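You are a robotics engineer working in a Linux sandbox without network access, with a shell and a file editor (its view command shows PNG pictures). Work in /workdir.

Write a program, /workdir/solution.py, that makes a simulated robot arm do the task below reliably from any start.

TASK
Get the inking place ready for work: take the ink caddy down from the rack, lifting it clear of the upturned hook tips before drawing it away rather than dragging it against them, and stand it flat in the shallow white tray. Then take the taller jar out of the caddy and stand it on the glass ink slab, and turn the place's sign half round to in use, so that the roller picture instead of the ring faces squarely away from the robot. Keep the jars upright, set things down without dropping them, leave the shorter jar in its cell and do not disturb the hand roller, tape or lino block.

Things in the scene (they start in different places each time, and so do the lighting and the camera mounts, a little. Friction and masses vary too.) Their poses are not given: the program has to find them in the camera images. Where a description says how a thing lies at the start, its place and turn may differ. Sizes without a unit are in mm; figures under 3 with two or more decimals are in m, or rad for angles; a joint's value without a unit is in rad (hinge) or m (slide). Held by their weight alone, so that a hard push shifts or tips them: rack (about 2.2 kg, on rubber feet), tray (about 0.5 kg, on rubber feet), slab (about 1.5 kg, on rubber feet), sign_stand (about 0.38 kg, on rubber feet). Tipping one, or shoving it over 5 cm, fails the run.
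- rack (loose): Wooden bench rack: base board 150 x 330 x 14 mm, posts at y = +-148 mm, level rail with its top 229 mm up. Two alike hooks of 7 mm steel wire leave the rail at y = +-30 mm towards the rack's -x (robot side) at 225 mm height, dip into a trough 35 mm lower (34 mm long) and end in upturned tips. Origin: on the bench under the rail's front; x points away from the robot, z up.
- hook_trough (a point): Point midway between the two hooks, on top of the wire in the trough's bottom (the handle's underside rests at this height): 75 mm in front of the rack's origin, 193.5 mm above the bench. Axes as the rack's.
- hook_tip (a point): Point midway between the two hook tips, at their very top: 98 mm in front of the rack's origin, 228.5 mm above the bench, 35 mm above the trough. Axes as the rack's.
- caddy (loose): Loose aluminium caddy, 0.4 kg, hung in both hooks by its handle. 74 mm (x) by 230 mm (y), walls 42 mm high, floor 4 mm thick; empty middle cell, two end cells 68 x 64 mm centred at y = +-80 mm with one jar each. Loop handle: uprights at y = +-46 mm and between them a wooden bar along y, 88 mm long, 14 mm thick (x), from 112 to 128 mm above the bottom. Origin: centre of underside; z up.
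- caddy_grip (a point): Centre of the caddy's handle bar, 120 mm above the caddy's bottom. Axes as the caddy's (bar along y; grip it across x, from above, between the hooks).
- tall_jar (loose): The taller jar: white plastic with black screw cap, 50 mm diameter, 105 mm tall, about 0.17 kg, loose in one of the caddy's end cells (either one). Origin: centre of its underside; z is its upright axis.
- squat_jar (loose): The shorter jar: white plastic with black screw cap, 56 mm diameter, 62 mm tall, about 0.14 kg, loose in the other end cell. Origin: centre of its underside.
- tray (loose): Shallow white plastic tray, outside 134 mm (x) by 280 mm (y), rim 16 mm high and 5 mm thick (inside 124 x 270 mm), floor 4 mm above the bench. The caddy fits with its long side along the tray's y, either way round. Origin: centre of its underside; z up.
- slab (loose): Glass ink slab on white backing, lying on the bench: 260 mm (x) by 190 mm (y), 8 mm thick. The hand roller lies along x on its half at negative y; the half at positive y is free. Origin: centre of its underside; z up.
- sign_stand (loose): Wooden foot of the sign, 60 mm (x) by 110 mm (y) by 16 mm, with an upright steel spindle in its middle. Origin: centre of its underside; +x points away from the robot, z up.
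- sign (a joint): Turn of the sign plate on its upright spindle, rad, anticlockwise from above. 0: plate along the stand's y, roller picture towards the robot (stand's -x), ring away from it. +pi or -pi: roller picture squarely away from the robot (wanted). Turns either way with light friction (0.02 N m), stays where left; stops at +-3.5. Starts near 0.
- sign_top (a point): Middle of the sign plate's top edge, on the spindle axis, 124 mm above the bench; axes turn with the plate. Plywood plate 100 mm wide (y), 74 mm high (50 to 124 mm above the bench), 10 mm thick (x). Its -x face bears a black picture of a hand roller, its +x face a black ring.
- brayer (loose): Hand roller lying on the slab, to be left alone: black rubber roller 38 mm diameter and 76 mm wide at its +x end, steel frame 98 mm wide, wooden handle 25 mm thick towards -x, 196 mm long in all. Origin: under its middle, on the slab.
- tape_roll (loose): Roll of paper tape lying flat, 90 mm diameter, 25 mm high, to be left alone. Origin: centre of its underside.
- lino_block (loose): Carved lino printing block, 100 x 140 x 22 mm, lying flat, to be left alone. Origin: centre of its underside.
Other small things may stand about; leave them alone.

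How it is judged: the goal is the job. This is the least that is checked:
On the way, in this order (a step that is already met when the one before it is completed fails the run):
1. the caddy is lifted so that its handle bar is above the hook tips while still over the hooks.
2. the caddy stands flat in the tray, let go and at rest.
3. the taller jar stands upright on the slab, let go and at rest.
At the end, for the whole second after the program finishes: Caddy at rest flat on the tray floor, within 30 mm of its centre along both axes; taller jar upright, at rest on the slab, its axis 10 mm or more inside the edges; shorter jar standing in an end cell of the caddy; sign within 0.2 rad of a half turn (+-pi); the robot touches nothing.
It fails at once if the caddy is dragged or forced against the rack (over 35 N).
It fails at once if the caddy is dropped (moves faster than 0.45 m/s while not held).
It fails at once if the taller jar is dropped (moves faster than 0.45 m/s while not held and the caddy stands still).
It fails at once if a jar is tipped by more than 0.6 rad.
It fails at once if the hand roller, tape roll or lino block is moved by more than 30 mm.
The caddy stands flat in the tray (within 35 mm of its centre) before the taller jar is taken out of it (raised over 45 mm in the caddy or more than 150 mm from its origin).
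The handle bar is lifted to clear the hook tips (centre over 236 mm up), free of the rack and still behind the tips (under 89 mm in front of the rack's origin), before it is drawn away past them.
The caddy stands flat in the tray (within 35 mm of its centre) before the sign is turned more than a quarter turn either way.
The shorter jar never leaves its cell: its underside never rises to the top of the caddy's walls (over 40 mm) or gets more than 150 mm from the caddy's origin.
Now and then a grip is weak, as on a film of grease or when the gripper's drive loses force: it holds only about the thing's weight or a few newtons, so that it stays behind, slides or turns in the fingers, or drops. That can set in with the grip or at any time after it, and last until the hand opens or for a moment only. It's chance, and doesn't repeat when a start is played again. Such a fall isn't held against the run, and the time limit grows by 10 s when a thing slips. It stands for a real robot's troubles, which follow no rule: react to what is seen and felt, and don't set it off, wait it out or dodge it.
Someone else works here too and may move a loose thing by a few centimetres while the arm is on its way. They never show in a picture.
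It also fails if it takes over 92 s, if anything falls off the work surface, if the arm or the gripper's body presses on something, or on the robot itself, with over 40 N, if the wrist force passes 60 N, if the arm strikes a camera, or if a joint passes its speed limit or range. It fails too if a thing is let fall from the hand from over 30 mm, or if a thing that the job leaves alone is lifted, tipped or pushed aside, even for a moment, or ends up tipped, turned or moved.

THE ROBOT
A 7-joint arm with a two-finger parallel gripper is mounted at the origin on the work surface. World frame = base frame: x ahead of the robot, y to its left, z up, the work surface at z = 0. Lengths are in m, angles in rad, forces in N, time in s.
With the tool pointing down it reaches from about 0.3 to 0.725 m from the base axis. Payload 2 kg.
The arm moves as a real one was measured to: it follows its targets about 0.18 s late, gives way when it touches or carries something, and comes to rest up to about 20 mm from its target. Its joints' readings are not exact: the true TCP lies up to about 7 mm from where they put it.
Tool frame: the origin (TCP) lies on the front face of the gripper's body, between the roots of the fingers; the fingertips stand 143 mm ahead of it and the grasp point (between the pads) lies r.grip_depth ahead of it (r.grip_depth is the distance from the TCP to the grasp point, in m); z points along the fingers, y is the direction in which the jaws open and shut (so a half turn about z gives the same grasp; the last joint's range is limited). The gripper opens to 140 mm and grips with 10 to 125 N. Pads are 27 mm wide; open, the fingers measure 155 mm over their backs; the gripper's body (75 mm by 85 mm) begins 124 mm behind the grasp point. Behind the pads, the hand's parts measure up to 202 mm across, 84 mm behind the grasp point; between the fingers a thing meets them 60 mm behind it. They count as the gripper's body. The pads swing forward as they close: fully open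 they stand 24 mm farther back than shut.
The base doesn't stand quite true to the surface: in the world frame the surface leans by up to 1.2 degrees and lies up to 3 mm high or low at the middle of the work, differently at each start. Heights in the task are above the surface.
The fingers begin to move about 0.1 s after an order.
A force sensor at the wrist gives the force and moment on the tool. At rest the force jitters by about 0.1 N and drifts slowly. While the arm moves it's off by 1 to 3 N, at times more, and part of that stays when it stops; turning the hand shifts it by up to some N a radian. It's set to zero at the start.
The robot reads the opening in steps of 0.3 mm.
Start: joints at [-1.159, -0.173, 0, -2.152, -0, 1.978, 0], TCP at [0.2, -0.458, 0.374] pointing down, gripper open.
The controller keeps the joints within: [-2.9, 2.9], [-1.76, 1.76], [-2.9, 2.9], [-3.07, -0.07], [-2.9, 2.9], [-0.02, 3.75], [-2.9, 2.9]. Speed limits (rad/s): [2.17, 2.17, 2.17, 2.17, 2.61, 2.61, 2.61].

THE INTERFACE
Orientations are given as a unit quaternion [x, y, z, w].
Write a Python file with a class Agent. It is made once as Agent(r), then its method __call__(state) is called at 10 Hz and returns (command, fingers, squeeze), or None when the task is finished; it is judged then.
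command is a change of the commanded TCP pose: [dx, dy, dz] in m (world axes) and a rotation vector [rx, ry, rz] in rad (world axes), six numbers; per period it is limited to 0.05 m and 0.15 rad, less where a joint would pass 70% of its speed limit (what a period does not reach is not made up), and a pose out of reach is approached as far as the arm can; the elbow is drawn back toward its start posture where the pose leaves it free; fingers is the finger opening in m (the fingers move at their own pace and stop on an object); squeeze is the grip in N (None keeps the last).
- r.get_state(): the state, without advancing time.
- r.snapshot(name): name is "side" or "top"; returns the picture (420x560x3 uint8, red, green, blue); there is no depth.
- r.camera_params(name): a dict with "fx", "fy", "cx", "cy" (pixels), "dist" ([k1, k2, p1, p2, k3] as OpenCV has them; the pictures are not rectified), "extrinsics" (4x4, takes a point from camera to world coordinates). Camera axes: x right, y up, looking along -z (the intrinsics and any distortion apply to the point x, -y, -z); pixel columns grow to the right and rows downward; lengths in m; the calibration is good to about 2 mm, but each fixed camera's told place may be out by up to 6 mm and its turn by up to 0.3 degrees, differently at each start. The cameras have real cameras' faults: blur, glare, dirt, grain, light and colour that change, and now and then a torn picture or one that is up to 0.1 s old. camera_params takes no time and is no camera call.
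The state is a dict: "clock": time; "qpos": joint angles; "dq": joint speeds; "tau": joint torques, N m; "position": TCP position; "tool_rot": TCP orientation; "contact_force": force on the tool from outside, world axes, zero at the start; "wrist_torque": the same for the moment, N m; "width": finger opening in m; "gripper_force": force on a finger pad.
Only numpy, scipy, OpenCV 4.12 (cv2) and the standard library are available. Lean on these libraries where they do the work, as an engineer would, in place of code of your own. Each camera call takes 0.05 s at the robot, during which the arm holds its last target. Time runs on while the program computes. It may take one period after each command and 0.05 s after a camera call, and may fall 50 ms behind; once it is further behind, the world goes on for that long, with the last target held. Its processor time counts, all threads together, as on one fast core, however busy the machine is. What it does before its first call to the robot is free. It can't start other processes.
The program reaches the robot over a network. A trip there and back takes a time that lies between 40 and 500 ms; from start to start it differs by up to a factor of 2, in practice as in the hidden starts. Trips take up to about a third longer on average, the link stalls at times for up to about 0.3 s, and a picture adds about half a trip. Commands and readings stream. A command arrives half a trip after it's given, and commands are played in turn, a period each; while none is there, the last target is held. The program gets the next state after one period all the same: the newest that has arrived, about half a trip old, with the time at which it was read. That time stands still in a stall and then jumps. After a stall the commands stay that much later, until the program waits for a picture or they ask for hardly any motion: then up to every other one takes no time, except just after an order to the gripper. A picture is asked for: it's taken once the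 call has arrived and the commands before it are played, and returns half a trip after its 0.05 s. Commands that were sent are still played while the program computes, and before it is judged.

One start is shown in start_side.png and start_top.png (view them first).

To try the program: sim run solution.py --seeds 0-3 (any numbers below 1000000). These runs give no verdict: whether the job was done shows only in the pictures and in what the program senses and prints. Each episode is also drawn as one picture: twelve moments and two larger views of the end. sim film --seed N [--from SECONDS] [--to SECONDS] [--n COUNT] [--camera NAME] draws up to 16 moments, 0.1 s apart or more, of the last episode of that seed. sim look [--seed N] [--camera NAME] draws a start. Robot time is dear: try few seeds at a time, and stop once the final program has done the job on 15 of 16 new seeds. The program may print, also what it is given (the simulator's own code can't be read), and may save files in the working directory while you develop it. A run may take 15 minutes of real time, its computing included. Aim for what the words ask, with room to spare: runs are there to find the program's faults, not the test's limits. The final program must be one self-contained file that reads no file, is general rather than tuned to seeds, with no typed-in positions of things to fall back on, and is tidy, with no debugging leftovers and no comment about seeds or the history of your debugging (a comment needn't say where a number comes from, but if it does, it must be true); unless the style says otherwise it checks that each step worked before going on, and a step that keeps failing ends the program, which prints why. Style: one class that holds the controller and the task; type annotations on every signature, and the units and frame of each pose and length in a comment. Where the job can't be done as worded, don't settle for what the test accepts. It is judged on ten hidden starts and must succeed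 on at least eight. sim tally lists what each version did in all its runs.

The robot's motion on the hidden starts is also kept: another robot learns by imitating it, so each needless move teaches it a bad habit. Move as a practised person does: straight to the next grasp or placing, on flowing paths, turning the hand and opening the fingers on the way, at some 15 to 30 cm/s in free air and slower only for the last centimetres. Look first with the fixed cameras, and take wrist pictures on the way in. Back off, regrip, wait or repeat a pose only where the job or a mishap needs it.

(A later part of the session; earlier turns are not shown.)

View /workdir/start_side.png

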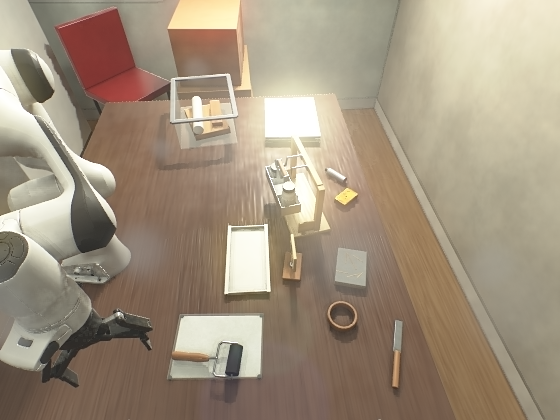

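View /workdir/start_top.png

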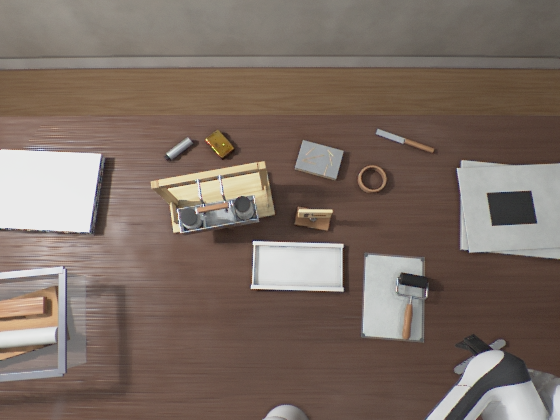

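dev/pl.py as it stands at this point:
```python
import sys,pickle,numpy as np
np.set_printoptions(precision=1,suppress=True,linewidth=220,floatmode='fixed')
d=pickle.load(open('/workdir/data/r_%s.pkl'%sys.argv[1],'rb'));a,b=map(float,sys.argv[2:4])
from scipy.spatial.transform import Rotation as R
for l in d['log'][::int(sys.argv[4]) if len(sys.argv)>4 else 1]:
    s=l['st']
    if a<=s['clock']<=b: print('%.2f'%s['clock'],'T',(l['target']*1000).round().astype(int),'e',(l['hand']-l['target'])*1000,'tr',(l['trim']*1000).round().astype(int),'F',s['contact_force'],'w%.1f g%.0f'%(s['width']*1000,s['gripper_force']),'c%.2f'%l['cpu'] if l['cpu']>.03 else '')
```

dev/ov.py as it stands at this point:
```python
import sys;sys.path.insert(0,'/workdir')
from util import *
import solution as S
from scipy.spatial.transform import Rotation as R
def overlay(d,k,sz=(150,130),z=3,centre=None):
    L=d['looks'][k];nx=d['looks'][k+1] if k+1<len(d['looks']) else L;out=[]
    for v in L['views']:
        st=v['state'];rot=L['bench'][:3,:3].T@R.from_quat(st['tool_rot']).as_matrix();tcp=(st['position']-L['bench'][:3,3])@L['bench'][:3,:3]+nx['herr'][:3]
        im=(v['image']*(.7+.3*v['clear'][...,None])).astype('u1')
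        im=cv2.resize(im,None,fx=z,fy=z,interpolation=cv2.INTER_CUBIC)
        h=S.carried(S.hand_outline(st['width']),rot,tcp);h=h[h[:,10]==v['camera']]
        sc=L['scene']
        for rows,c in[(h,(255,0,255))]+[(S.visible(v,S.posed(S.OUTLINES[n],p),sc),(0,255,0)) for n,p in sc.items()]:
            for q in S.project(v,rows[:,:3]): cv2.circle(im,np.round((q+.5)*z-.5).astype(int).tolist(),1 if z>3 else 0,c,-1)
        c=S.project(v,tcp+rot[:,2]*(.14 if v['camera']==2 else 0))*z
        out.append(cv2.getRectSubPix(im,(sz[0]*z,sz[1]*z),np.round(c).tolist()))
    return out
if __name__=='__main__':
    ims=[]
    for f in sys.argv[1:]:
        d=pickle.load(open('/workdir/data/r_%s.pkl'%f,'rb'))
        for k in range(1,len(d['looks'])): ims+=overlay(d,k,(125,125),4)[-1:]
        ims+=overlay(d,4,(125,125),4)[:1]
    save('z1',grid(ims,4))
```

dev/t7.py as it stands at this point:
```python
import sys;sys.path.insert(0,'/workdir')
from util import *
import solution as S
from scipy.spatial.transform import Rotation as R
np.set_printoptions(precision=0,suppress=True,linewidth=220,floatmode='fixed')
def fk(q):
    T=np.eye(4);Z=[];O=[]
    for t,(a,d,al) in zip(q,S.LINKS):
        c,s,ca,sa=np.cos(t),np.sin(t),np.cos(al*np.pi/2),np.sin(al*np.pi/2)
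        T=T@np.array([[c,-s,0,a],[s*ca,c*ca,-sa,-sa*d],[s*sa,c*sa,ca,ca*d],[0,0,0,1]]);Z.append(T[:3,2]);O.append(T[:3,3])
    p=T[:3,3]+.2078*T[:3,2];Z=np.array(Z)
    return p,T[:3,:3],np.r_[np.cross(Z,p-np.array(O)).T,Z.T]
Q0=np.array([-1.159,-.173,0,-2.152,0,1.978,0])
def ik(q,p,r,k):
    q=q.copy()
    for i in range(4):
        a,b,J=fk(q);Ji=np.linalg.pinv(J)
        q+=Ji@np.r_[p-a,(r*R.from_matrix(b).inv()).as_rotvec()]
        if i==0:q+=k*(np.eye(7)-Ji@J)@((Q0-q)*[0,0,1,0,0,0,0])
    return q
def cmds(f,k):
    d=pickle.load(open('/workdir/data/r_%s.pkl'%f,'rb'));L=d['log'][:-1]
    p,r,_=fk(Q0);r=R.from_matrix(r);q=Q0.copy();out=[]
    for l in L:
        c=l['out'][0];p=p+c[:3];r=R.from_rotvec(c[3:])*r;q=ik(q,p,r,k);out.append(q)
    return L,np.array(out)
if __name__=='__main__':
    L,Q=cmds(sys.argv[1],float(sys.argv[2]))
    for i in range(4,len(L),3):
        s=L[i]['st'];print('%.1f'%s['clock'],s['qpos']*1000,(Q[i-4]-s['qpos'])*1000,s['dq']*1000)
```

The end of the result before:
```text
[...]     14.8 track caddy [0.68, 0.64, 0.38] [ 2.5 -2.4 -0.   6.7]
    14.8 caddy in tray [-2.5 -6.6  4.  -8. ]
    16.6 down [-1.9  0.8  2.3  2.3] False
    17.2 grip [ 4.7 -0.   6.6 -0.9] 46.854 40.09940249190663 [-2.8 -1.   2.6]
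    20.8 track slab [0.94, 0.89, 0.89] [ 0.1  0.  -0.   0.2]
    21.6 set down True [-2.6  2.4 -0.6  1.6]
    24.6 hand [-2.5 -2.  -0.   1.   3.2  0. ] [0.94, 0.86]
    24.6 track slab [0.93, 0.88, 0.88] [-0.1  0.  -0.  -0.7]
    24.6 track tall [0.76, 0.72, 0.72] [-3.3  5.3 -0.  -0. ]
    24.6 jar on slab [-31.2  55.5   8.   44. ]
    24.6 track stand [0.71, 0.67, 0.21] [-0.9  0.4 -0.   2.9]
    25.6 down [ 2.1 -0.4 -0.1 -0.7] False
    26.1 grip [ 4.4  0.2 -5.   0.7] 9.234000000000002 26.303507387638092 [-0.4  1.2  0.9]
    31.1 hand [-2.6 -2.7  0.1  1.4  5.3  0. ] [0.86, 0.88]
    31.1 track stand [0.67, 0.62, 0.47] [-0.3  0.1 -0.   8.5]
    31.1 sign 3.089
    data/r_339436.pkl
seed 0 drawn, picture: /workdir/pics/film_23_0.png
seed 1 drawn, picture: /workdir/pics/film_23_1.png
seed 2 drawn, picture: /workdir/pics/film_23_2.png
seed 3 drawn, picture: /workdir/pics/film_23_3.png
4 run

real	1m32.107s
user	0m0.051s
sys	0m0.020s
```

```bash
cd /workdir/dev; python3 pl.py 347828 4.0 6.3; echo; python3 pl.py 358975 22.5 31 ; echo; python3 pl.py 362755 23 30.5 2; cat > t10.py <<'E'
from ov import *
ims=[];tops=[]
for f in sys.argv[1:]:
    d=pickle.load(open('/workdir/data/r_%s.pkl'%f,'rb'));n=0
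    for k in range(1,len(d['looks'])):
        L=d['looks'][k]
        if L['views'][0]['state']['gripper_force']>1 or n>3:continue
        n+=1;he=d['looks'][min(k+1,len(d['looks'])-1)]['herr']
        for v in L['views']:
            st=v['state'];rot=L['bench'][:3,:3].T@R.from_quat(st['tool_rot']).as_matrix();tcp=(st['position']-L['bench'][:3,3])@L['bench'][:3,:3]+he[:3]
            if v['camera']==2:
                a,b=np.meshgrid(np.arange(-.04,.16,.0008),np.arange(-.1,.1,.0008),indexing='ij');Q=np.stack([a*0,b,a],-1)
            else:
                a,b=np.meshgrid(np.arange(-.06,.06,.00048),np.arange(-.06,.06,.00048),indexing='ij');Q=np.stack([a,b,a*0-.28],-1)
            im=cv2.remap(v['image'],S.project(v,Q@rot.T+tcp).astype('f4'),None,cv2.INTER_CUBIC)[:250,:250].copy()
            h=S.hand_outline(st['width'])
            for p in h[h[:,10]==v['camera']]:
                cv2.circle(im,(int(125+p[1]/.0008),int(50+p[2]/.0008)) if v['camera']==2 else (int(125+p[1]/.00048),int(125+p[0]/.00048)),1,(255,0,255),-1)
            ims.append(im)
        print(f,k,[(S.jacobian(v['state']['qpos'],v['state']['position'])@v['state']['dq']*1000).round()[:3] for v in L['views']])
save('z1',grid(ims,8))
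E
python3 t10.py 358975 362755 347828 339436
```

View /workdir/pics/z1.png

```text
4.04 T [586 211 276 -96] e [-35.3 -50.6   1.1  59.0] tr [0 0 2 4 1 0] F [ 2.6 -0.4 -0.5] w45.1 g0 
4.13 T [ 590  217  276 -101] e [-31.6 -38.1  -0.0  51.3] tr [ 1 -1  2  5  2  0] F [-0.6  0.2 -0.0] w45.1 g0 
4.23 T [ 592  220  276 -104] e [-26.3 -26.2  -1.6  36.6] tr [ 1 -1  2  6  3  0] F [-0.2  1.2  0.1] w45.1 g0 
4.34 T [ 592  220  276 -104] e [-18.1 -17.4  -2.9  20.5] tr [ 2 -1  3  6  3  0] F [0.8 0.2 0.1] w45.1 g0 
4.43 T [ 592  220  276 -104] e [-11.8 -12.2  -3.7  11.2] tr [ 2 -1  3  7  2  0] F [ 0.0 -0.0  0.0] w45.1 g0 
4.53 T [ 592  220  276 -104] e [-6.7 -7.5 -4.7  5.4] tr [ 3 -2  4  7  1  0] F [-0.6 -0.0  0.6] w45.1 g0 
5.11 T [ 592  220  273 -104] e [ 2.0 -4.3  6.3  9.5] tr [ 2 -1  3  6  2 -1] F [ 0.2 -0.4 -0.3] w45.1 g0 c0.13
5.27 T [ 592  220  266 -104] e [ 2.2 -4.7 13.3  8.7] tr [ 2  0  3  6  2 -2] F [ 0.1 -0.4 -0.0] w45.1 g0 
5.37 T [ 592  219  255 -105] e [ 2.3 -4.3 24.2  9.1] tr [ 2  0  3  6  3 -3] F [-0.2 -0.3  0.1] w45.1 g0 
5.47 T [ 591  219  243 -105] e [ 1.9 -2.9 35.2 11.4] tr [ 2  1  2  6  4 -5] F [-0.1 -0.6  0.3] w45.1 g0 
5.56 T [ 591  218  231 -106] e [ 1.0 -0.3 44.5 15.1] tr [ 2  1  2  7  4 -6] F [-1.0  0.4  1.1] w45.1 g0 
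5.67 T [ 591  218  220 -106] e [ 0.7  2.6 48.1 17.8] tr [ 1  1  2  7  4 -7] F [ 0.2 -0.3 -0.0] w45.1 g0 
5.77 T [ 591  218  211 -106] e [ 1.0  4.1 45.5 18.2] tr [ 1  1  2  7  4 -9] F [ 0.2 -0.9  1.2] w45.1 g0 
5.86 T [593 222 249 -90] e [ 0.0  0.0 -3.2  0.0] tr [ 1  1  2  7  4 -9] F [-2.7 -7.4 10.3] w45.1 g4 
5.97 T [593 222 256 -90] e [  0.9  -2.6 -21.1  -6.7] tr [ 1  1  4  8  4 -8] F [-0.3  0.0  0.2] w45.1 g0 
6.06 T [593 222 266 -90] e [  0.3  -2.7 -41.1  -7.9] tr [ 1  1  6  8  3 -7] F [-0.6 -0.6 -0.7] w45.1 g0 
6.17 T [593 222 273 -90] e [ -0.4  -1.8 -49.7  -8.0] tr [ 1  2  9  8  2 -6] F [-0.1  0.1 -2.3] w45.1 g0 
6.25 T [593 222 276 -90] e [  0.3  -0.7 -42.9  -8.3] tr [ 1  2 10  9  1 -5] F [ 0.1 -2.2 -2.5] w45.1 g1 

22.56 T [ 591   -2  171 -429] e [-54.5 -93.0  -1.6 144.5] tr [-1  0  3  1 -3  3] F [-0.1 -1.3  0.3] w45.1 g0 
22.67 T [ 598   11  171 -444] e [-56.3 -92.4  -2.2 130.7] tr [-1  0  3  1 -2  3] F [-0.2 -1.7  0.1] w45.1 g0 
22.76 T [ 603   20  171 -455] e [-52.8 -82.6  -2.3 117.0] tr [-1  0  3  0 -2  3] F [-0.6 -1.2  1.2] w45.1 g0 
22.86 T [ 606   27  171 -463] e [-44.9 -63.7  -2.1 100.3] tr [ 0  0  3  0 -2  3] F [ 2.1  1.1 -0.7] w45.1 g0 
22.96 T [ 608   30  171 -466] e [-35.6 -41.9  -2.0  82.6] tr [ 1 -1  3  0 -3  2] F [-0.6  1.4 -0.9] w45.1 g0 
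23.05 T [ 608   30  171 -466] e [-27.4 -23.8  -2.3  65.8] tr [ 2 -1  3  0 -3  2] F [-0.7  0.5  1.4] w45.1 g0 
23.16 T [ 608   30  171 -466] e [-19.5  -9.2  -2.8  49.0] tr [ 3 -2  4  0 -3  0] F [-0.2  1.4 -0.0] w45.1 g0 
23.26 T [ 608   30  171 -466] e [-13.8  -0.9  -3.2  35.8] tr [ 4 -3  4 -1 -4 -1] F [0.1 0.5 0.4] w45.1 g0 
23.81 T [ 608   30  168 -466] e [-2.9 -1.7  0.4  2.8] tr [ 5 -3  4 -1 -5 -2] F [ 0.6 -0.3 -0.1] w45.1 g0 c0.13
24.00 T [ 608   30  161 -465] e [-2.6 -1.1  7.8  2.6] tr [ 5 -2  4 -1 -5 -2] F [ 0.2 -0.2 -0.3] w45.1 g0 
24.06 T [ 608   30  149 -463] e [-2.6 -1.1 19.0  1.2] tr [ 5 -2  4 -1 -6 -2] F [ 0.4 -0.1 -0.5] w45.1 g0 
24.06 T [ 608   30  137 -462] e [-2.6 -1.1 31.0 -0.3] tr [ 6 -2  4 -2 -7 -2] F [ 0.4 -0.1 -0.5] w45.1 g0 
24.30 T [ 608   30  126 -460] e [-2.8 -2.1 37.0 -3.4] tr [ 6 -2  4 -2 -8 -2] F [ 0.7 -0.4  0.1] w45.1 g0 
24.40 T [ 608   30  117 -459] e [-2.4 -1.9 40.3 -4.5] tr [ 6 -2  4 -2 -9 -2] F [ 0.3 -0.2 -0.3] w45.1 g0 
24.50 T [ 608   30  110 -458] e [-1.6 -1.6 42.2 -5.3] tr [  6  -2   4  -2 -11  -2] F [-0.1 -0.6  0.1] w45.1 g0 
24.60 T [ 608   30  105 -458] e [ 0.3 -1.2 40.8 -5.7] tr [  6  -1   4  -2 -12  -2] F [ 0.5 -0.1  1.5] w45.1 g0 
24.70 T [ 608   30  102 -457] e [ 1.5 -0.7 33.6 -5.3] tr [  6  -1   4  -3 -13  -2] F [-0.2 -0.1  0.2] w45.1 g0 
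24.79 T [ 608   30  102 -457] e [ 2.0 -0.4 22.6 -3.6] tr [  6  -1   4  -3 -15  -2] F [-0.6 -0.7  0.1] w45.1 g0 
24.90 T [ 608   30  102 -457] e [ 2.0  0.0 10.3 -1.8] tr [  6  -1   4  -3 -16  -2] F [ 0.1  0.2 -0.6] w45.1 g0 
25.00 T [ 608   30  102 -457] e [ 2.0  0.6  1.6 -0.9] tr [  6  -1   4  -3 -16  -2] F [ 0.1 -0.7 -0.9] w45.1 g0 
25.10 T [ 608   30  102 -457] e [ 1.9  1.0 -4.2 -0.2] tr [  6  -1   4  -3 -16  -2] F [ 0.3  0.1 -0.9] w45.1 g0 
25.20 T [ 608   30  102 -457] e [ 1.9  1.3 -6.8  0.5] tr [  6  -1   4  -3 -16  -2] F [ 0.3 -0.2 -0.7] w45.1 g0 
25.30 T [ 608   30  102 -457] e [ 2.9  1.6 -6.9  1.2] tr [  6  -1   4  -3 -16  -2] F [ 0.3 -0.3  0.1] w45.1 g0 
25.40 T [ 608   30  102 -457] e [ 4.1  1.8 -6.6  1.6] tr [  6  -1   4  -3 -16  -2] F [ 0.6 -0.1 -0.0] w31.1 g0 
25.50 T [ 608   30  102 -457] e [ 4.5  1.6 -6.6  1.7] tr [  6  -1   4  -3 -16  -2] F [-0.4  0.7  0.9] w11.3 g1 
25.60 T [ 608   30  102 -457] e [ 5.3  1.5 -6.0  1.9] tr [  6  -1   4  -3 -16  -2] F [ 1.2 -1.3 -3.0] w9.6 g28 
25.69 T [ 608   30  102 -448] e [ 5.1  1.5 -6.2 -7.4] tr [  6  -1   4  -3 -16  -2] F [0.3 0.1 0.1] w9.6 g28 
25.78 T [ 608   30  102 -422] e [  5.1   1.5  -6.2 -33.0] tr [  6  -1   4  -3 -16  -2] F [0.4 0.4 0.3] w9.6 g28 
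25.78 T [ 608   30  102 -373] e [  5.1   1.5  -6.2 -81.3] tr [  6  -1   4  -3 -16  -2] F [0.4 0.4 0.3] w9.6 g28 
25.99 T [ 608   30  102 -302] e [   4.9    1.5   -6.5 -151.3] tr [  6  -1   4  -3 -16  -2] F [0.1 0.3 4.4] w9.6 g28 
26.10 T [ 608   30  102 -209] e [   4.8    1.6   -6.5 -244.3] tr [  6  -1   4  -3 -16  -2] F [0.1 0.2 6.1] w9.6 g28 
26.20 T [608  30 102 -93] e [   4.8    1.6   -6.5 -352.8] tr [  6  -1   4  -3 -16  -2] F [-0.7 -0.2  5.6] w9.6 g29 
26.30 T [608  30 102  36] e [   4.8    1.6   -6.5 -457.5] tr [  6  -1   4  -3 -16  -2] F [-1.2  0.6  5.8] w9.6 g29 
26.40 T [608  30 102 166] e [   4.5    1.7   -6.5 -541.0] tr [  6  -1   4  -3 -16  -2] F [-1.4  0.0  6.8] w9.6 g29 
26.49 T [608  30 102 296] e [   4.2    1.7   -6.5 -608.3] tr [  6  -1   4  -3 -16  -2] F [-1.8  2.0  7.6] w9.6 g29 
26.60 T [608  30 102 425] e [   3.5    1.9   -6.4 -639.9] tr [  6  -1   4  -3 -16  -2] F [-2.7  1.8  7.9] w9.6 g29 
26.70 T [608  30 102 555] e [   2.8    2.1   -6.4 -659.1] tr [  6  -1   4  -3 -16  -2] F [-2.5  1.5  7.2] w9.6 g29 
26.80 T [608  30 102 685] e [   2.1    2.0   -6.4 -667.5] tr [  6  -1   4  -3 -16  -2] F [-2.9  0.4  7.6] w9.6 g29 
26.90 T [608  30 102 815] e [   1.3    1.8   -6.3 -671.0] tr [  6  -1   4  -3 -16  -2] F [-2.7  1.1  6.5] w9.6 g29 
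26.92 T [608  30 102 944] e [   1.2    1.8   -6.3 -779.4] tr [  6  -1   4  -3 -16  -2] F [-2.2  1.6  6.6] w9.6 g29 
26.92 T [ 608   30  102 1074] e [   1.2    1.8   -6.3 -909.1] tr [  6  -1   4  -3 -16  -2] F [-2.2  1.6  6.6] w9.6 g29 
27.19 T [ 608   30  102 1204] e [  -0.7    0.7   -6.1 -684.0] tr [  6  -1   4  -3 -16  -2] F [-4.1  0.5  8.5] w9.6 g29 
27.29 T [ 608   30  102 1333] e [  -1.2    0.2   -6.0 -702.8] tr [  6  -1   4  -3 -16  -2] F [-3.1  0.5  6.2] w9.6 g29 
27.40 T [ 608   30  102 1463] e [  -1.7   -0.4   -5.9 -708.0] tr [  6  -1   4  -3 -16  -2] F [-3.7  0.1  7.1] w9.6 g29 
27.50 T [ 608   30  102 1593] e [  -2.2   -1.1   -5.9 -713.7] tr [  6  -1   4  -3 -16  -2] F [-3.7  0.7  7.6] w9.6 g29 
27.60 T [ 608   30  102 1722] e [  -2.6   -1.9   -5.8 -716.0] tr [  6  -1   4  -3 -16  -2] F [-4.4 -0.1  6.9] w9.6 g29 
27.70 T [ 608   30  102 1852] e [  -2.9   -2.8   -5.8 -717.0] tr [  6  -1   4  -3 -16  -2] F [-4.5 -0.8  6.2] w9.6 g29 
27.80 T [ 608   30  102 1982] e [  -3.1   -3.7   -5.7 -717.5] tr [  6  -1   4  -3 -16  -2] F [-4.1 -0.5  6.6] w9.6 g29 
27.90 T [ 608   30  102 2111] e [  -3.3   -4.6   -5.7 -717.8] tr [  6  -1   4  -3 -16  -2] F [-3.7 -2.6  6.0] w9.6 g29 
28.00 T [ 608   30  102 2241] e [  -3.4   -5.5   -5.7 -718.0] tr [  6  -1   4  -3 -16  -2] F [-3.5 -1.9  5.5] w9.6 g29 
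28.10 T [ 608   30  102 2371] e [  -3.5   -6.4   -5.6 -718.1] tr [  6  -1   4  -3 -16  -2] F [-1.7 -2.4  3.5] w9.6 g29 
28.20 T [ 608   30  102 2499] e [  -3.6   -7.0   -5.7 -717.1] tr [  6  -1   4  -3 -16  -2] F [-1.7 -2.1  1.4] w9.6 g28 
28.29 T [ 608   30  102 2610] e [  -3.5   -6.8   -5.7 -709.1] tr [  6  -1   4  -3 -16  -2] F [-1.3 -1.7  1.7] w9.6 g28 
28.39 T [ 608   30  102 2698] e [  -3.5   -6.4   -5.7 -667.7] tr [  6  -1   4  -3 -16  -2] F [-0.3 -2.2  1.6] w9.6 g28 
28.42 T [ 608   30  102 2765] e [  -3.5   -6.2   -5.7 -702.2] tr [  6  -1   4  -3 -16  -2] F [-1.9 -2.5  2.3] w9.6 g28 
28.42 T [ 608   30  102 2815] e [  -3.5   -6.2   -5.7 -752.1] tr [  6  -1   4  -3 -16  -2] F [-1.9 -2.5  2.3] w9.6 g28 
28.70 T [ 608   30  102 2851] e [  -2.9   -5.4   -5.8 -423.7] tr [  6  -1   4  -3 -16  -2] F [ 0.1 -2.3  2.1] w9.6 g28 
28.80 T [ 608   30  102 2868] e [  -2.6   -5.3   -5.8 -334.3] tr [  6  -1   4  -3 -16  -2] F [ 0.0 -2.8  1.5] w9.6 g28 
28.90 T [ 608   30  102 2868] e [  -2.3   -5.3   -5.8 -255.1] tr [  6  -1   4  -3 -16  -2] F [ 0.1 -3.0  1.4] w9.6 g28 
28.99 T [ 608   30  102 2868] e [  -2.3   -5.0   -5.9 -184.2] tr [  6  -1   4  -3 -16  -2] F [ 0.9 -2.5  1.5] w9.6 g28 
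29.10 T [ 608   30  102 2868] e [  -2.3   -4.5   -5.9 -113.0] tr [  6  -1   4  -3 -16  -2] F [ 0.9 -2.2  1.7] w9.6 g28 
29.19 T [ 608   30  102 2868] e [ -2.1  -4.5  -5.9 -66.6] tr [  6  -1   4  -3 -16  -2] F [ 0.4 -3.3  1.5] w9.6 g28 
29.29 T [ 608   30  102 2868] e [ -2.0  -4.5  -5.9 -32.4] tr [  6  -1   4  -3 -16  -2] F [ 0.3 -2.6  0.9] w9.6 g28 
29.40 T [ 608   30  102 2868] e [ -1.9  -4.4  -5.9 -15.5] tr [  6  -1   4  -3 -16  -2] F [ 0.2 -2.5  0.7] w9.6 g28 
29.50 T [ 608   30  102 2868] e [ -1.9  -4.3  -5.9 -10.6] tr [  6  -1   4  -3 -16  -2] F [-0.2 -2.2  1.5] w9.6 g28 
29.60 T [ 608   30  102 2868] e [-1.8 -4.4 -6.0 -8.2] tr [  6  -1   4  -3 -16  -2] F [-1.3 -2.5  3.6] w9.6 g29 
29.70 T [ 608   30  105 2868] e [-1.5 -2.9 -9.1 -6.8] tr [  6  -1   5  -3 -18  -1] F [-0.6 -1.3 -1.3] w27.7 g0 
29.80 T [ 608   30  113 2868] e [  0.7  -0.7 -15.0  -5.3] tr [  6  -1   5  -3 -19  -1] F [-1.0 -0.3 -0.0] w44.8 g0 
29.90 T [ 608   30  125 2868] e [  2.1   0.6 -25.0  -4.5] tr [  5  -1   6  -2 -20   0] F [-0.8 -0.5 -0.6] w45.1 g0 
30.00 T [ 608   30  141 2868] e [  2.9   0.8 -39.6  -4.3] tr [  5  -1   6  -2 -20   0] F [-1.0 -0.9 -0.4] w45.1 g0 
30.10 T [ 608   30  158 2868] e [  3.5   0.5 -55.4  -4.4] tr [  5  -1   6  -2 -20   1] F [-1.1 -1.5  0.4] w45.1 g0 
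30.15 T [ 608   30  171 2868] e [  3.8   0.3 -67.8  -4.3] tr [  5  -1   6  -2 -19   1] F [-1.2 -1.2  0.1] w45.1 g0 
30.15 T [ 608   30  181 2868] e [  3.8   0.3 -77.6  -4.3] tr [  4  -1   6  -1 -19   1] F [-1.2 -1.2  0.1] w45.1 g0 
30.40 T [ 608   30  188 2868] e [  8.7   0.2 -72.2  -3.4] tr [  4  -1   6  -1 -18   2] F [-0.2 -1.2 -0.9] w45.1 g0 
30.50 T [ 608   30  191 2868] e [  9.3   0.1 -63.9  -3.2] tr [  3  -1   6  -1 -16   2] F [-0.7 -0.8 -1.1] w45.1 g0 
30.60 T [ 608   30  191 2868] e [  9.3  -0.2 -48.1  -3.1] tr [  2  -1   6  -1 -13   2] F [-0.6 -1.5 -0.4] w45.1 g0 
30.70 T [ 608   30  191 2868] e [  9.1  -0.5 -30.3  -3.1] tr [  1  -1   6   0 -11   3] F [-1.4 -0.7  0.4] w45.1 g0 
30.80 T [ 608   30  191 2868] e [  8.7  -0.6 -14.4  -3.0] tr [ 0 -1  6  0 -7  3] F [-1.2 -0.8  0.8] w45.1 g0 
30.90 T [ 608   30  191 2868] e [ 7.9 -0.5 -2.6 -2.7] tr [-1 -1  6  1 -4  3] F [-1.1 -1.4  0.9] w45.1 g0 

23.39 T [ 710   15  163 -407] e [-2.9  2.4  5.6 27.7] tr [ 7 -6  6  0 -8 -1] F [-0.3  0.1  0.2] w45.1 g0 
23.60 T [ 710   14  139 -408] e [-2.9  1.8 29.3 23.9] tr [ 7 -6  6  0 -9 -4] F [-0.4  0.4  0.4] w45.1 g0 
23.81 T [ 710   14  118 -408] e [ 0.7 -3.6 45.1  3.7] tr [  7  -5   6   1 -10  -4] F [-0.3 -1.3  1.4] w45.1 g0 
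23.98 T [ 710   14  105 -408] e [ 3.2 -4.2 34.4 -2.0] tr [  6  -4   6   2 -11  -4] F [0.7 1.5 0.6] w45.1 g0 
24.20 T [ 710   14  102 -408] e [ 4.6 -4.1  7.4 -3.7] tr [  5  -3   6   3 -13  -3] F [-0.3 -0.3  0.1] w45.1 g0 
24.41 T [ 710   14  102 -408] e [ 4.0 -4.0 -5.8 -4.1] tr [  4  -2   6   5 -16  -2] F [-0.2  0.4 -0.9] w45.1 g0 
24.61 T [ 710   14  102 -408] e [ 6.4 -3.9 -6.4 -4.0] tr [  3  -1   8   6 -17  -1] F [ 0.1  0.3 -0.3] w45.1 g0 
24.81 T [ 710   14  102 -408] e [ 9.7 -3.8  0.9 -4.0] tr [  1   0   9   7 -14   0] F [0.3 0.3 0.1] w45.1 g0 
25.01 T [ 710   14  102 -408] e [ 9.2 -3.4  5.7 -3.5] tr [ -1   0   8   7 -12   0] F [ 0.3 -0.2  0.1] w45.1 g0 
25.19 T [ 710   14  102 -408] e [ 6.8 -2.7  5.7 -2.3] tr [ -1   0   8   7 -12   0] F [ 0.2 -0.1  0.3] w45.1 g0 
25.40 T [ 710   14  102 -408] e [ 4.7 -1.8  4.5 -1.4] tr [ -1   0   8   7 -12   0] F [-2.5  0.5  1.2] w11.3 g1 
25.60 T [ 710   14  102 -397] e [  4.2  -1.2   4.2 -11.9] tr [ -1   0   8   7 -12   0] F [-0.3 -0.2 -0.3] w9.2 g27 
25.81 T [ 710   14  102 -317] e [  3.7  -1.2   3.7 -91.3] tr [ -1   0   8   7 -12   0] F [-0.5  0.8  7.1] w9.2 g28 
26.01 T [ 710   14  102 -147] e [   3.6   -1.0    3.7 -246.4] tr [ -1   0   8   7 -12   0] F [ 0.1 -0.3  7.1] w9.2 g28 
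26.21 T [710  14 102 103] e [   3.4   -1.0    3.7 -413.0] tr [ -1   0   8   7 -12   0] F [0.5 0.5 6.9] w9.2 g28 
26.41 T [710  14 102 364] e [   3.0   -0.9    3.7 -506.8] tr [ -1   0   8   7 -12   0] F [-1.4 -0.5  7.0] w9.2 g28 
26.59 T [710  14 102 624] e [   2.5   -0.9    3.7 -552.0] tr [ -1   0   8   7 -12   0] F [-1.4  1.5  6.7] w9.2 g28 
26.80 T [710  14 102 885] e [   1.8   -1.0    3.7 -545.4] tr [ -1   0   8   7 -12   0] F [-1.8 -0.1  9.2] w9.2 g28 
27.01 T [ 710   14  102 1146] e [   1.2   -1.2    3.7 -535.2] tr [ -1   0   8   7 -12   0] F [-1.0  0.7 10.4] w9.2 g27 
27.20 T [ 710   14  102 1407] e [   0.6   -1.5    3.7 -612.0] tr [ -1   0   8   7 -12   0] F [-0.3  0.1  9.9] w9.2 g27 
27.38 T [ 710   14  102 1667] e [   0.0   -1.9    3.7 -651.0] tr [ -1   0   8   7 -12   0] F [0.3 1.2 9.9] w9.2 g27 
27.61 T [ 710   14  102 1928] e [  -1.2   -1.9    3.7 -621.4] tr [ -1   0   8   7 -12   0] F [ 1.6  1.8 10.1] w9.2 g27 
27.81 T [ 710   14  102 2189] e [  -2.5   -1.7    3.8 -621.5] tr [ -1   0   8   7 -12   0] F [0.1 0.4 9.4] w9.2 g27 
28.00 T [ 710   14  102 2430] e [  -2.8   -2.6    4.0 -613.5] tr [ -1   0   8   7 -12   0] F [1.7 0.0 8.7] w9.2 g27 
28.19 T [ 710   14  102 2587] e [  -2.6   -3.4    4.1 -521.1] tr [ -1   0   8   7 -12   0] F [1.0 1.0 7.9] w9.2 g27 
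28.38 T [ 710   14  102 2674] e [  -2.3   -4.2    4.2 -366.0] tr [ -1   0   8   7 -12   0] F [ 1.6 -0.4  7.4] w9.2 g27 
28.61 T [ 710   14  102 2690] e [  -2.2   -4.7    4.3 -166.8] tr [ -1   0   8   7 -12   0] F [ 2.0 -0.2  7.4] w9.2 g27 
28.79 T [ 710   14  102 2690] e [ -2.2  -4.7   4.3 -62.0] tr [ -1   0   8   7 -12   0] F [2.2 0.2 7.6] w9.2 g27 
29.01 T [ 710   14  102 2690] e [ -2.2  -4.4   4.3 -12.4] tr [ -1   0   8   7 -12   0] F [1.9 0.3 6.3] w9.2 g27 
29.20 T [ 710   14  105 2690] e [-2.5 -1.1  0.7 -3.7] tr [  0   0   8   7 -12   1] F [-0.3  1.1 -0.1] w31.8 g0 
29.41 T [ 710   14  125 2690] e [ -0.5   3.4 -16.8  -0.8] tr [  0   0   8   4 -11   1] F [-0.1  1.7 -0.0] w45.1 g0 
29.61 T [ 710   14  158 2690] e [  1.1   3.2 -46.8  -0.6] tr [ 0 -1  8  2 -8  1] F [ 0.4  1.1 -0.1] w45.1 g0 
29.81 T [ 710   14  181 2690] e [  2.9   2.1 -59.1  -0.8] tr [-1 -1  8  1 -5  1] F [-0.4  1.1 -1.3] w45.1 g0 
30.01 T [ 710   14  191 2690] e [  2.8   1.0 -40.3  -1.2] tr [-1 -2  8  0 -3  1] F [1.2 1.4 0.2] w45.1 g0 
30.21 T [ 710   14  191 2690] e [ 1.9  0.6 -7.3 -1.3] tr [-1 -2  8  0  0  2] F [-0.2  1.7  0.2] w45.1 g0 
358975 1 [array([ 9., 24., 27.]), array([2., 6., 8.])]
358975 4 [array([  1.,  21., -11.]), array([  1.,   6., -10.])]
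358975 6 [array([ 13., -14.,   4.]), array([5., 1., 2.])]
358975 7 [array([-6.,  1., -4.]), array([-0.,  0.,  0.])]
362755 1 [array([16., 14., 32.]), array([ 2., -3.,  1.])]
362755 4 [array([-4.,  1.,  9.]), array([-1.,  1.,  0.])]
362755 6 [array([  9., -21.,   8.]), array([1., 0., 2.])]
362755 7 [array([-5.,  1., -4.]), array([-0., -0., -1.])]
347828 1 [array([ 6.,  8., 19.]), array([ 2., -4.,  1.])]
347828 2 [array([-0., -1., -6.]), array([ 0., -1., -1.])]
347828 5 [array([ 7.,  1., -4.]), array([3., 0., 1.])]
347828 7 [array([  0., -19.,   9.]), array([0., 1., 1.])]
339436 1 [array([13., 10., 29.]), array([3., 2., 9.])]
339436 4 [array([-6.,  0.,  9.]), array([-2.,  0.,  3.])]
339436 6 [array([ 13., -28.,   2.]), array([ 3., -8.,  2.])]
339436 7 [array([-7., -1., -3.]), array([-0., -1.,  0.])]
```

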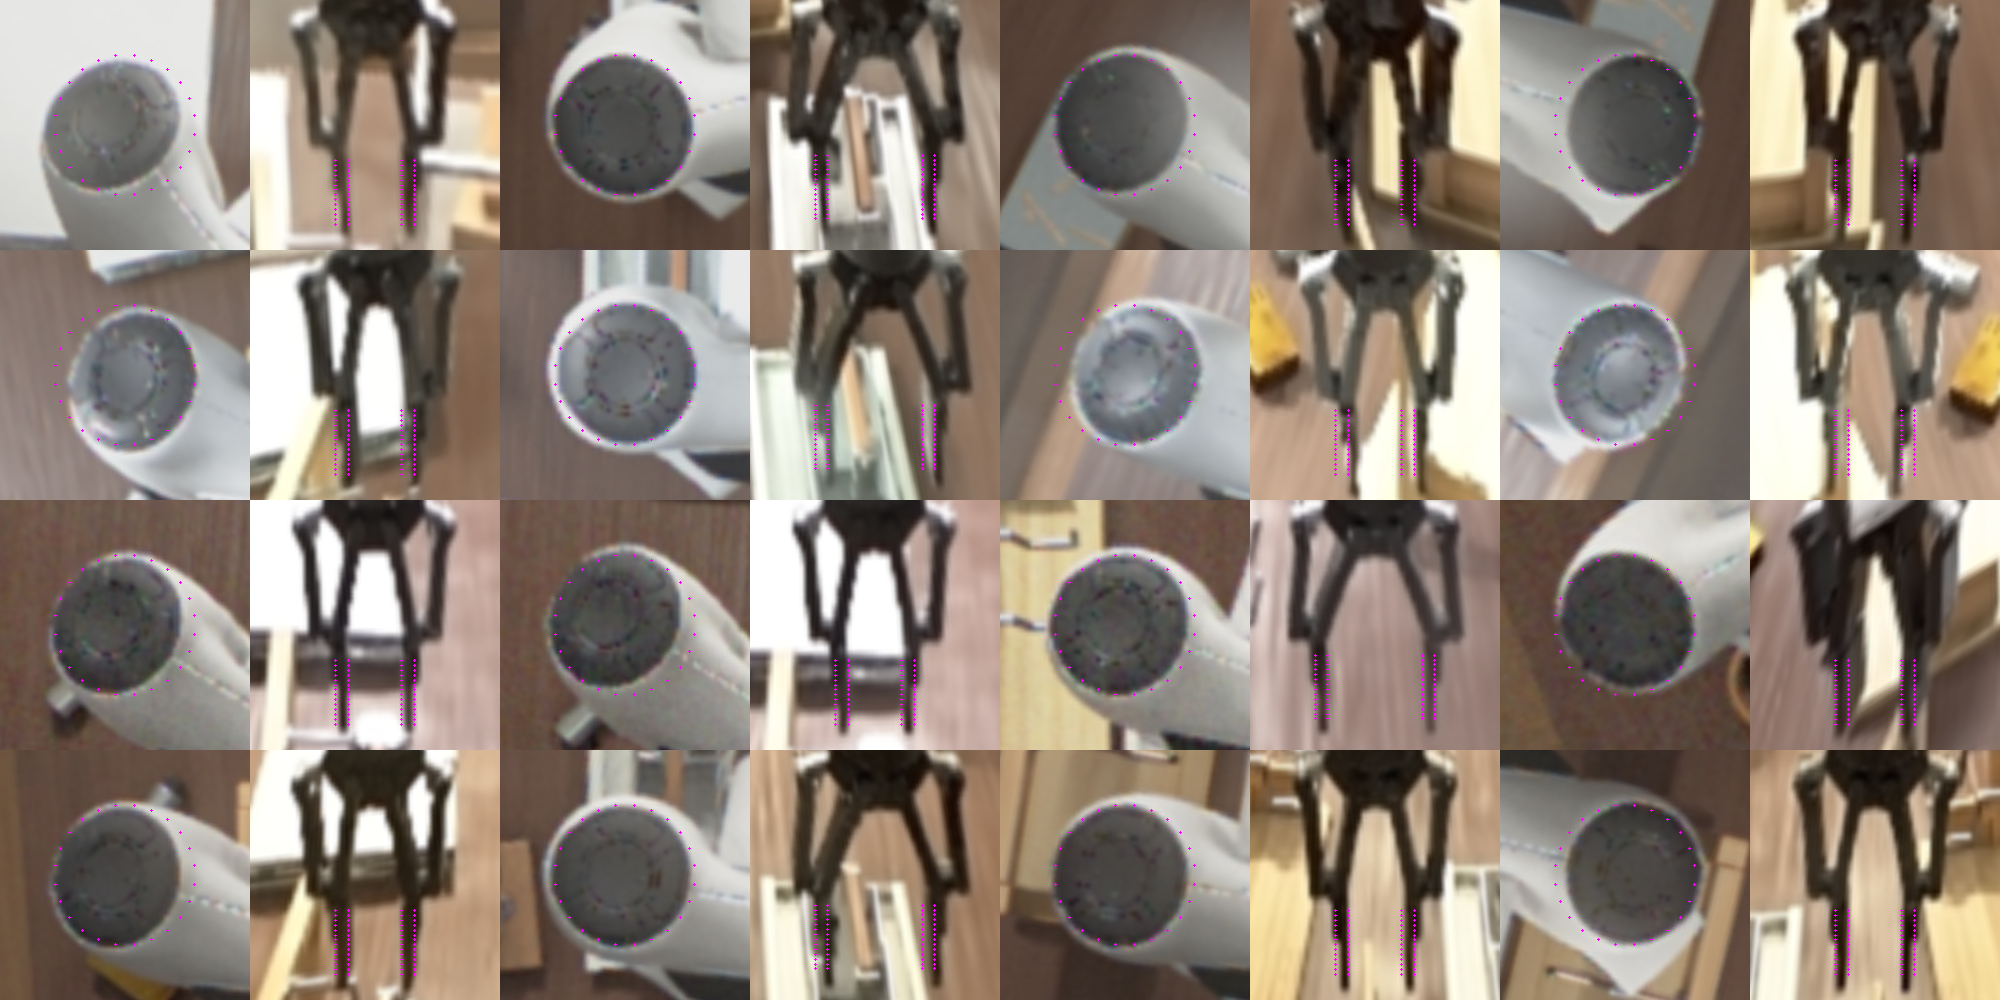

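```bash
cd /workdir/dev; cat > cap.py <<'E'
from ov import *
from scipy.optimize import least_squares
np.set_printoptions(precision=2,suppress=True,linewidth=200)
V=[]
for i,f in enumerate(sys.argv[1:]):
    d=pickle.load(open('/workdir/data/r_%s.pkl'%f,'rb'))
    for L in d['looks'][1:]:
        v=L['views'][0]
        if v['camera']!=1:continue
        st=v['state'];v['image']=v['image'].astype('f4')
        F=(np.linalg.inv(L['bench'])@S.joint_frames(st['qpos']-.05*st['dq']))[5];V.append((i,v,F))
n=len(sys.argv)-1
def rows(x,i,F):
    o=S.arc(1,0,S.DARK,1);o[:,0]*=x[0]*1e-3;o[:,1]*=x[1]*1e-3
    # link-6 frame: x outwards, y up the tool axis
    o=S.carried(o,R.from_euler('xz',[-np.pi/2,x[4]*.01]).as_matrix(),np.array([x[2],x[3],0])*1e-3)
    return S.carried(o,F[:3,:3],F[:3,3]+np.r_[x[5+2*i:7+2*i],0]*1e-3)
x=np.r_[33.5,33.5,88,72,-15,np.zeros(2*n)]
for span in(4,3,2,1.5,1.5):
    E=[S.measure(v,rows(x,i,F),span) for i,v,F in V]
    def res(y): return np.r_[np.concatenate([(np.sum(e['gain']*(rows(y,i,F)[:,:3]-e['points']),1)-e['offset'])*e['weight'] for e,(i,v,F) in zip(E,V)]),y[5:]/3]
    r=least_squares(res,x,loss='soft_l1',f_scale=.5);x=r.x;print(x,np.median(np.abs(r.fun)))
for i,v,F in V:
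    e=S.measure(v,rows(x,i,F),1.5);s=S.adjust(e['gain'][:,:2],[e],np.array([.01,.01]),np.zeros(2));print(i,F[:2,3],s*1000,'%.2f'%e['score'].mean())
E
python3 cap.py 358975 362755 347828 339436
cat > fit.py <<'E'
from t7 import *
from scipy.optimize import least_squares
np.set_printoptions(precision=3,suppress=True,floatmode='maxprec')
def data(f):
    d=pickle.load(open('/workdir/data/r_%s.pkl'%f,'rb'));L=d['log'][:-1]
    p,r,_=fk(L[0]['st']['qpos']);r=R.from_matrix(r);Q=[];q=np.array([l['st']['qpos'] for l in L]);t=np.array([l['st']['clock'] for l in L])
    p,r,_=fk(Q0);r=R.from_matrix(r)
    for i,l in enumerate(L):
        c=l['out'][0];p=p+c[:3];r=R.from_rotvec(c[3:])*r;Q.append(ik(q[min(i+3,len(L)-1)],p,r,0))
    return t,np.array(Q),q,np.array([l['st']['dq'] for l in L]),np.array([l['st']['gripper_force'] for l in L])
segs=[]
for f in sys.argv[1:]:
    t,Q,q,dq,g=data(f);N=14
    for i in range(5,len(t)-N,3):
        if np.abs(t[i-5:i+N]-t[i]-.1*np.arange(-5,N)).max()<.035 and g[i-3:i+N].max()<1: segs.append((Q[i-5:i+N],q[i:i+N],dq[i]))
C,q,v0=[np.array(a) for a in zip(*segs)];print(C.shape)
def sim(x,j):
    w,z,dl,b,d=x;p=q[:,0,j].copy();v=v0[:,j].copy();out=[p]
    for k in range(130):
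        u=5+k*.1-d*10;i=int(u);c=C[:,i,j]*(1-(u-i))+C[:,min(i+1,18),j]*(u-i)
        v=(v+.01*w*w*(c-p-b))/(1+.02*z*w);fr=.01*w*w*dl/(1+.02*z*w);v=np.sign(v)*np.maximum(np.abs(v)-fr,0);p=p+.01*v
        if k%10==9:out.append(p)
    return (np.array(out).T-q[:,:,j]).ravel()
for j in range(7):
    r=least_squares(lambda x:sim(x,j),[8,.8,.01,0,.2],bounds=([2,.1,0,-.05,.05],[40,4,.06,.05,.45]),loss='soft_l1',f_scale=.003,x_scale=[1,.1,.002,.002,.02],diff_step=1e-3)
    print(j+1,r.x,np.median(np.abs(r.fun)))
E
python3 fit.py 358975 362755 347828 339436
```

```text
[ 35.96  33.58  88.32  68.48 -29.68   1.83  -1.13  -2.3    0.76   5.3   -0.27   2.1   -3.19] 0.3010377082480886
[ 36.07  33.69  88.3   68.41 -29.98   1.88  -1.14  -2.32   0.8    5.42  -0.2    2.14  -3.24] 0.3013661461203838
[ 35.87  33.68  88.19  68.6  -29.01   1.89  -1.12  -2.14   0.82   5.47  -0.18   2.18  -3.24] 0.2979694547361647
[ 35.79  33.67  88.21  68.67 -28.6    1.86  -1.13  -2.11   0.84   5.43  -0.18   2.15  -3.25] 0.28555799970169155
[ 35.78  33.67  88.19  68.66 -28.55   1.87  -1.12  -2.1    0.84   5.44  -0.17   2.16  -3.25] 0.2819436981016436
0 [0.44 0.31] [ 2.6  -0.07] 0.82
0 [ 0.35 -0.02] [ 0.03 -0.15] 0.98
0 [ 0.35 -0.08] [-0.62 -0.38] 0.99
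0 [ 0.35 -0.29] [-2.36  0.21] 0.66
0 [0.52 0.02] [-0.1  0.5] 0.98
0 [0.52 0.03] [ 0.39 -0.18] 0.98
1 [0.51 0.22] [ 0.6 -2.4] 0.29
1 [0.33 0.05] [ 1.66 -0.38] 0.89
1 [ 0.32 -0.01] [1.38 0.23] 0.94
1 [ 0.44 -0.17] [-1.35  0.59] 0.93
1 [0.62 0.02] [-0.99  0.83] 0.67
1 [0.62 0.01] [-0.1   0.29] 0.77
1 [0.61 0.01] [-0.32  0.17] 0.78
1 [0.61 0.02] [-0.24  0.1 ] 0.78
2 [0.51 0.18] [-0.43 -3.19] 0.27
2 [0.51 0.19] [0.9 1.7] 0.82
2 [0.38 0.04] [0.38 0.05] 0.98
2 [0.38 0.11] [-0.52  0.17] 0.97
2 [ 0.28 -0.16] [-1.22 -0.53] 0.97
2 [ 0.58 -0.07] [0.15 0.51] 0.97
2 [ 0.57 -0.07] [ 0.63 -0.14] 0.98
3 [0.54 0.13] [ 0.24 -0.01] 0.96
3 [0.34 0.09] [ 0.42 -0.09] 0.98
3 [0.31 0.03] [1.29 0.66] 0.96
3 [ 0.32 -0.2 ] [-2.08 -1.19] 0.84
3 [0.45 0.03] [-0.73  0.07] 0.97
3 [0.46 0.03] [ 0.07 -0.05] 0.98
(35, 19, 7)
1 [ 3.434  0.473  0.    -0.003  0.05 ] 0.0029658602567382286
2 [10.596  0.821  0.022 -0.004  0.272] 0.003336983336129057
3 [ 8.546  1.642  0.    -0.005  0.05 ] 0.005422301349976538
4 [ 6.216  0.754  0.015 -0.     0.209] 0.0028666243678503456
5 [14.536  1.177  0.017 -0.002  0.209] 0.001568490053906954
6 [ 8.51   0.661  0.008 -0.015  0.26 ] 0.004438872787884129
7 [ 4.931  0.697  0.033 -0.001  0.073] 0.005432856574658418
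```

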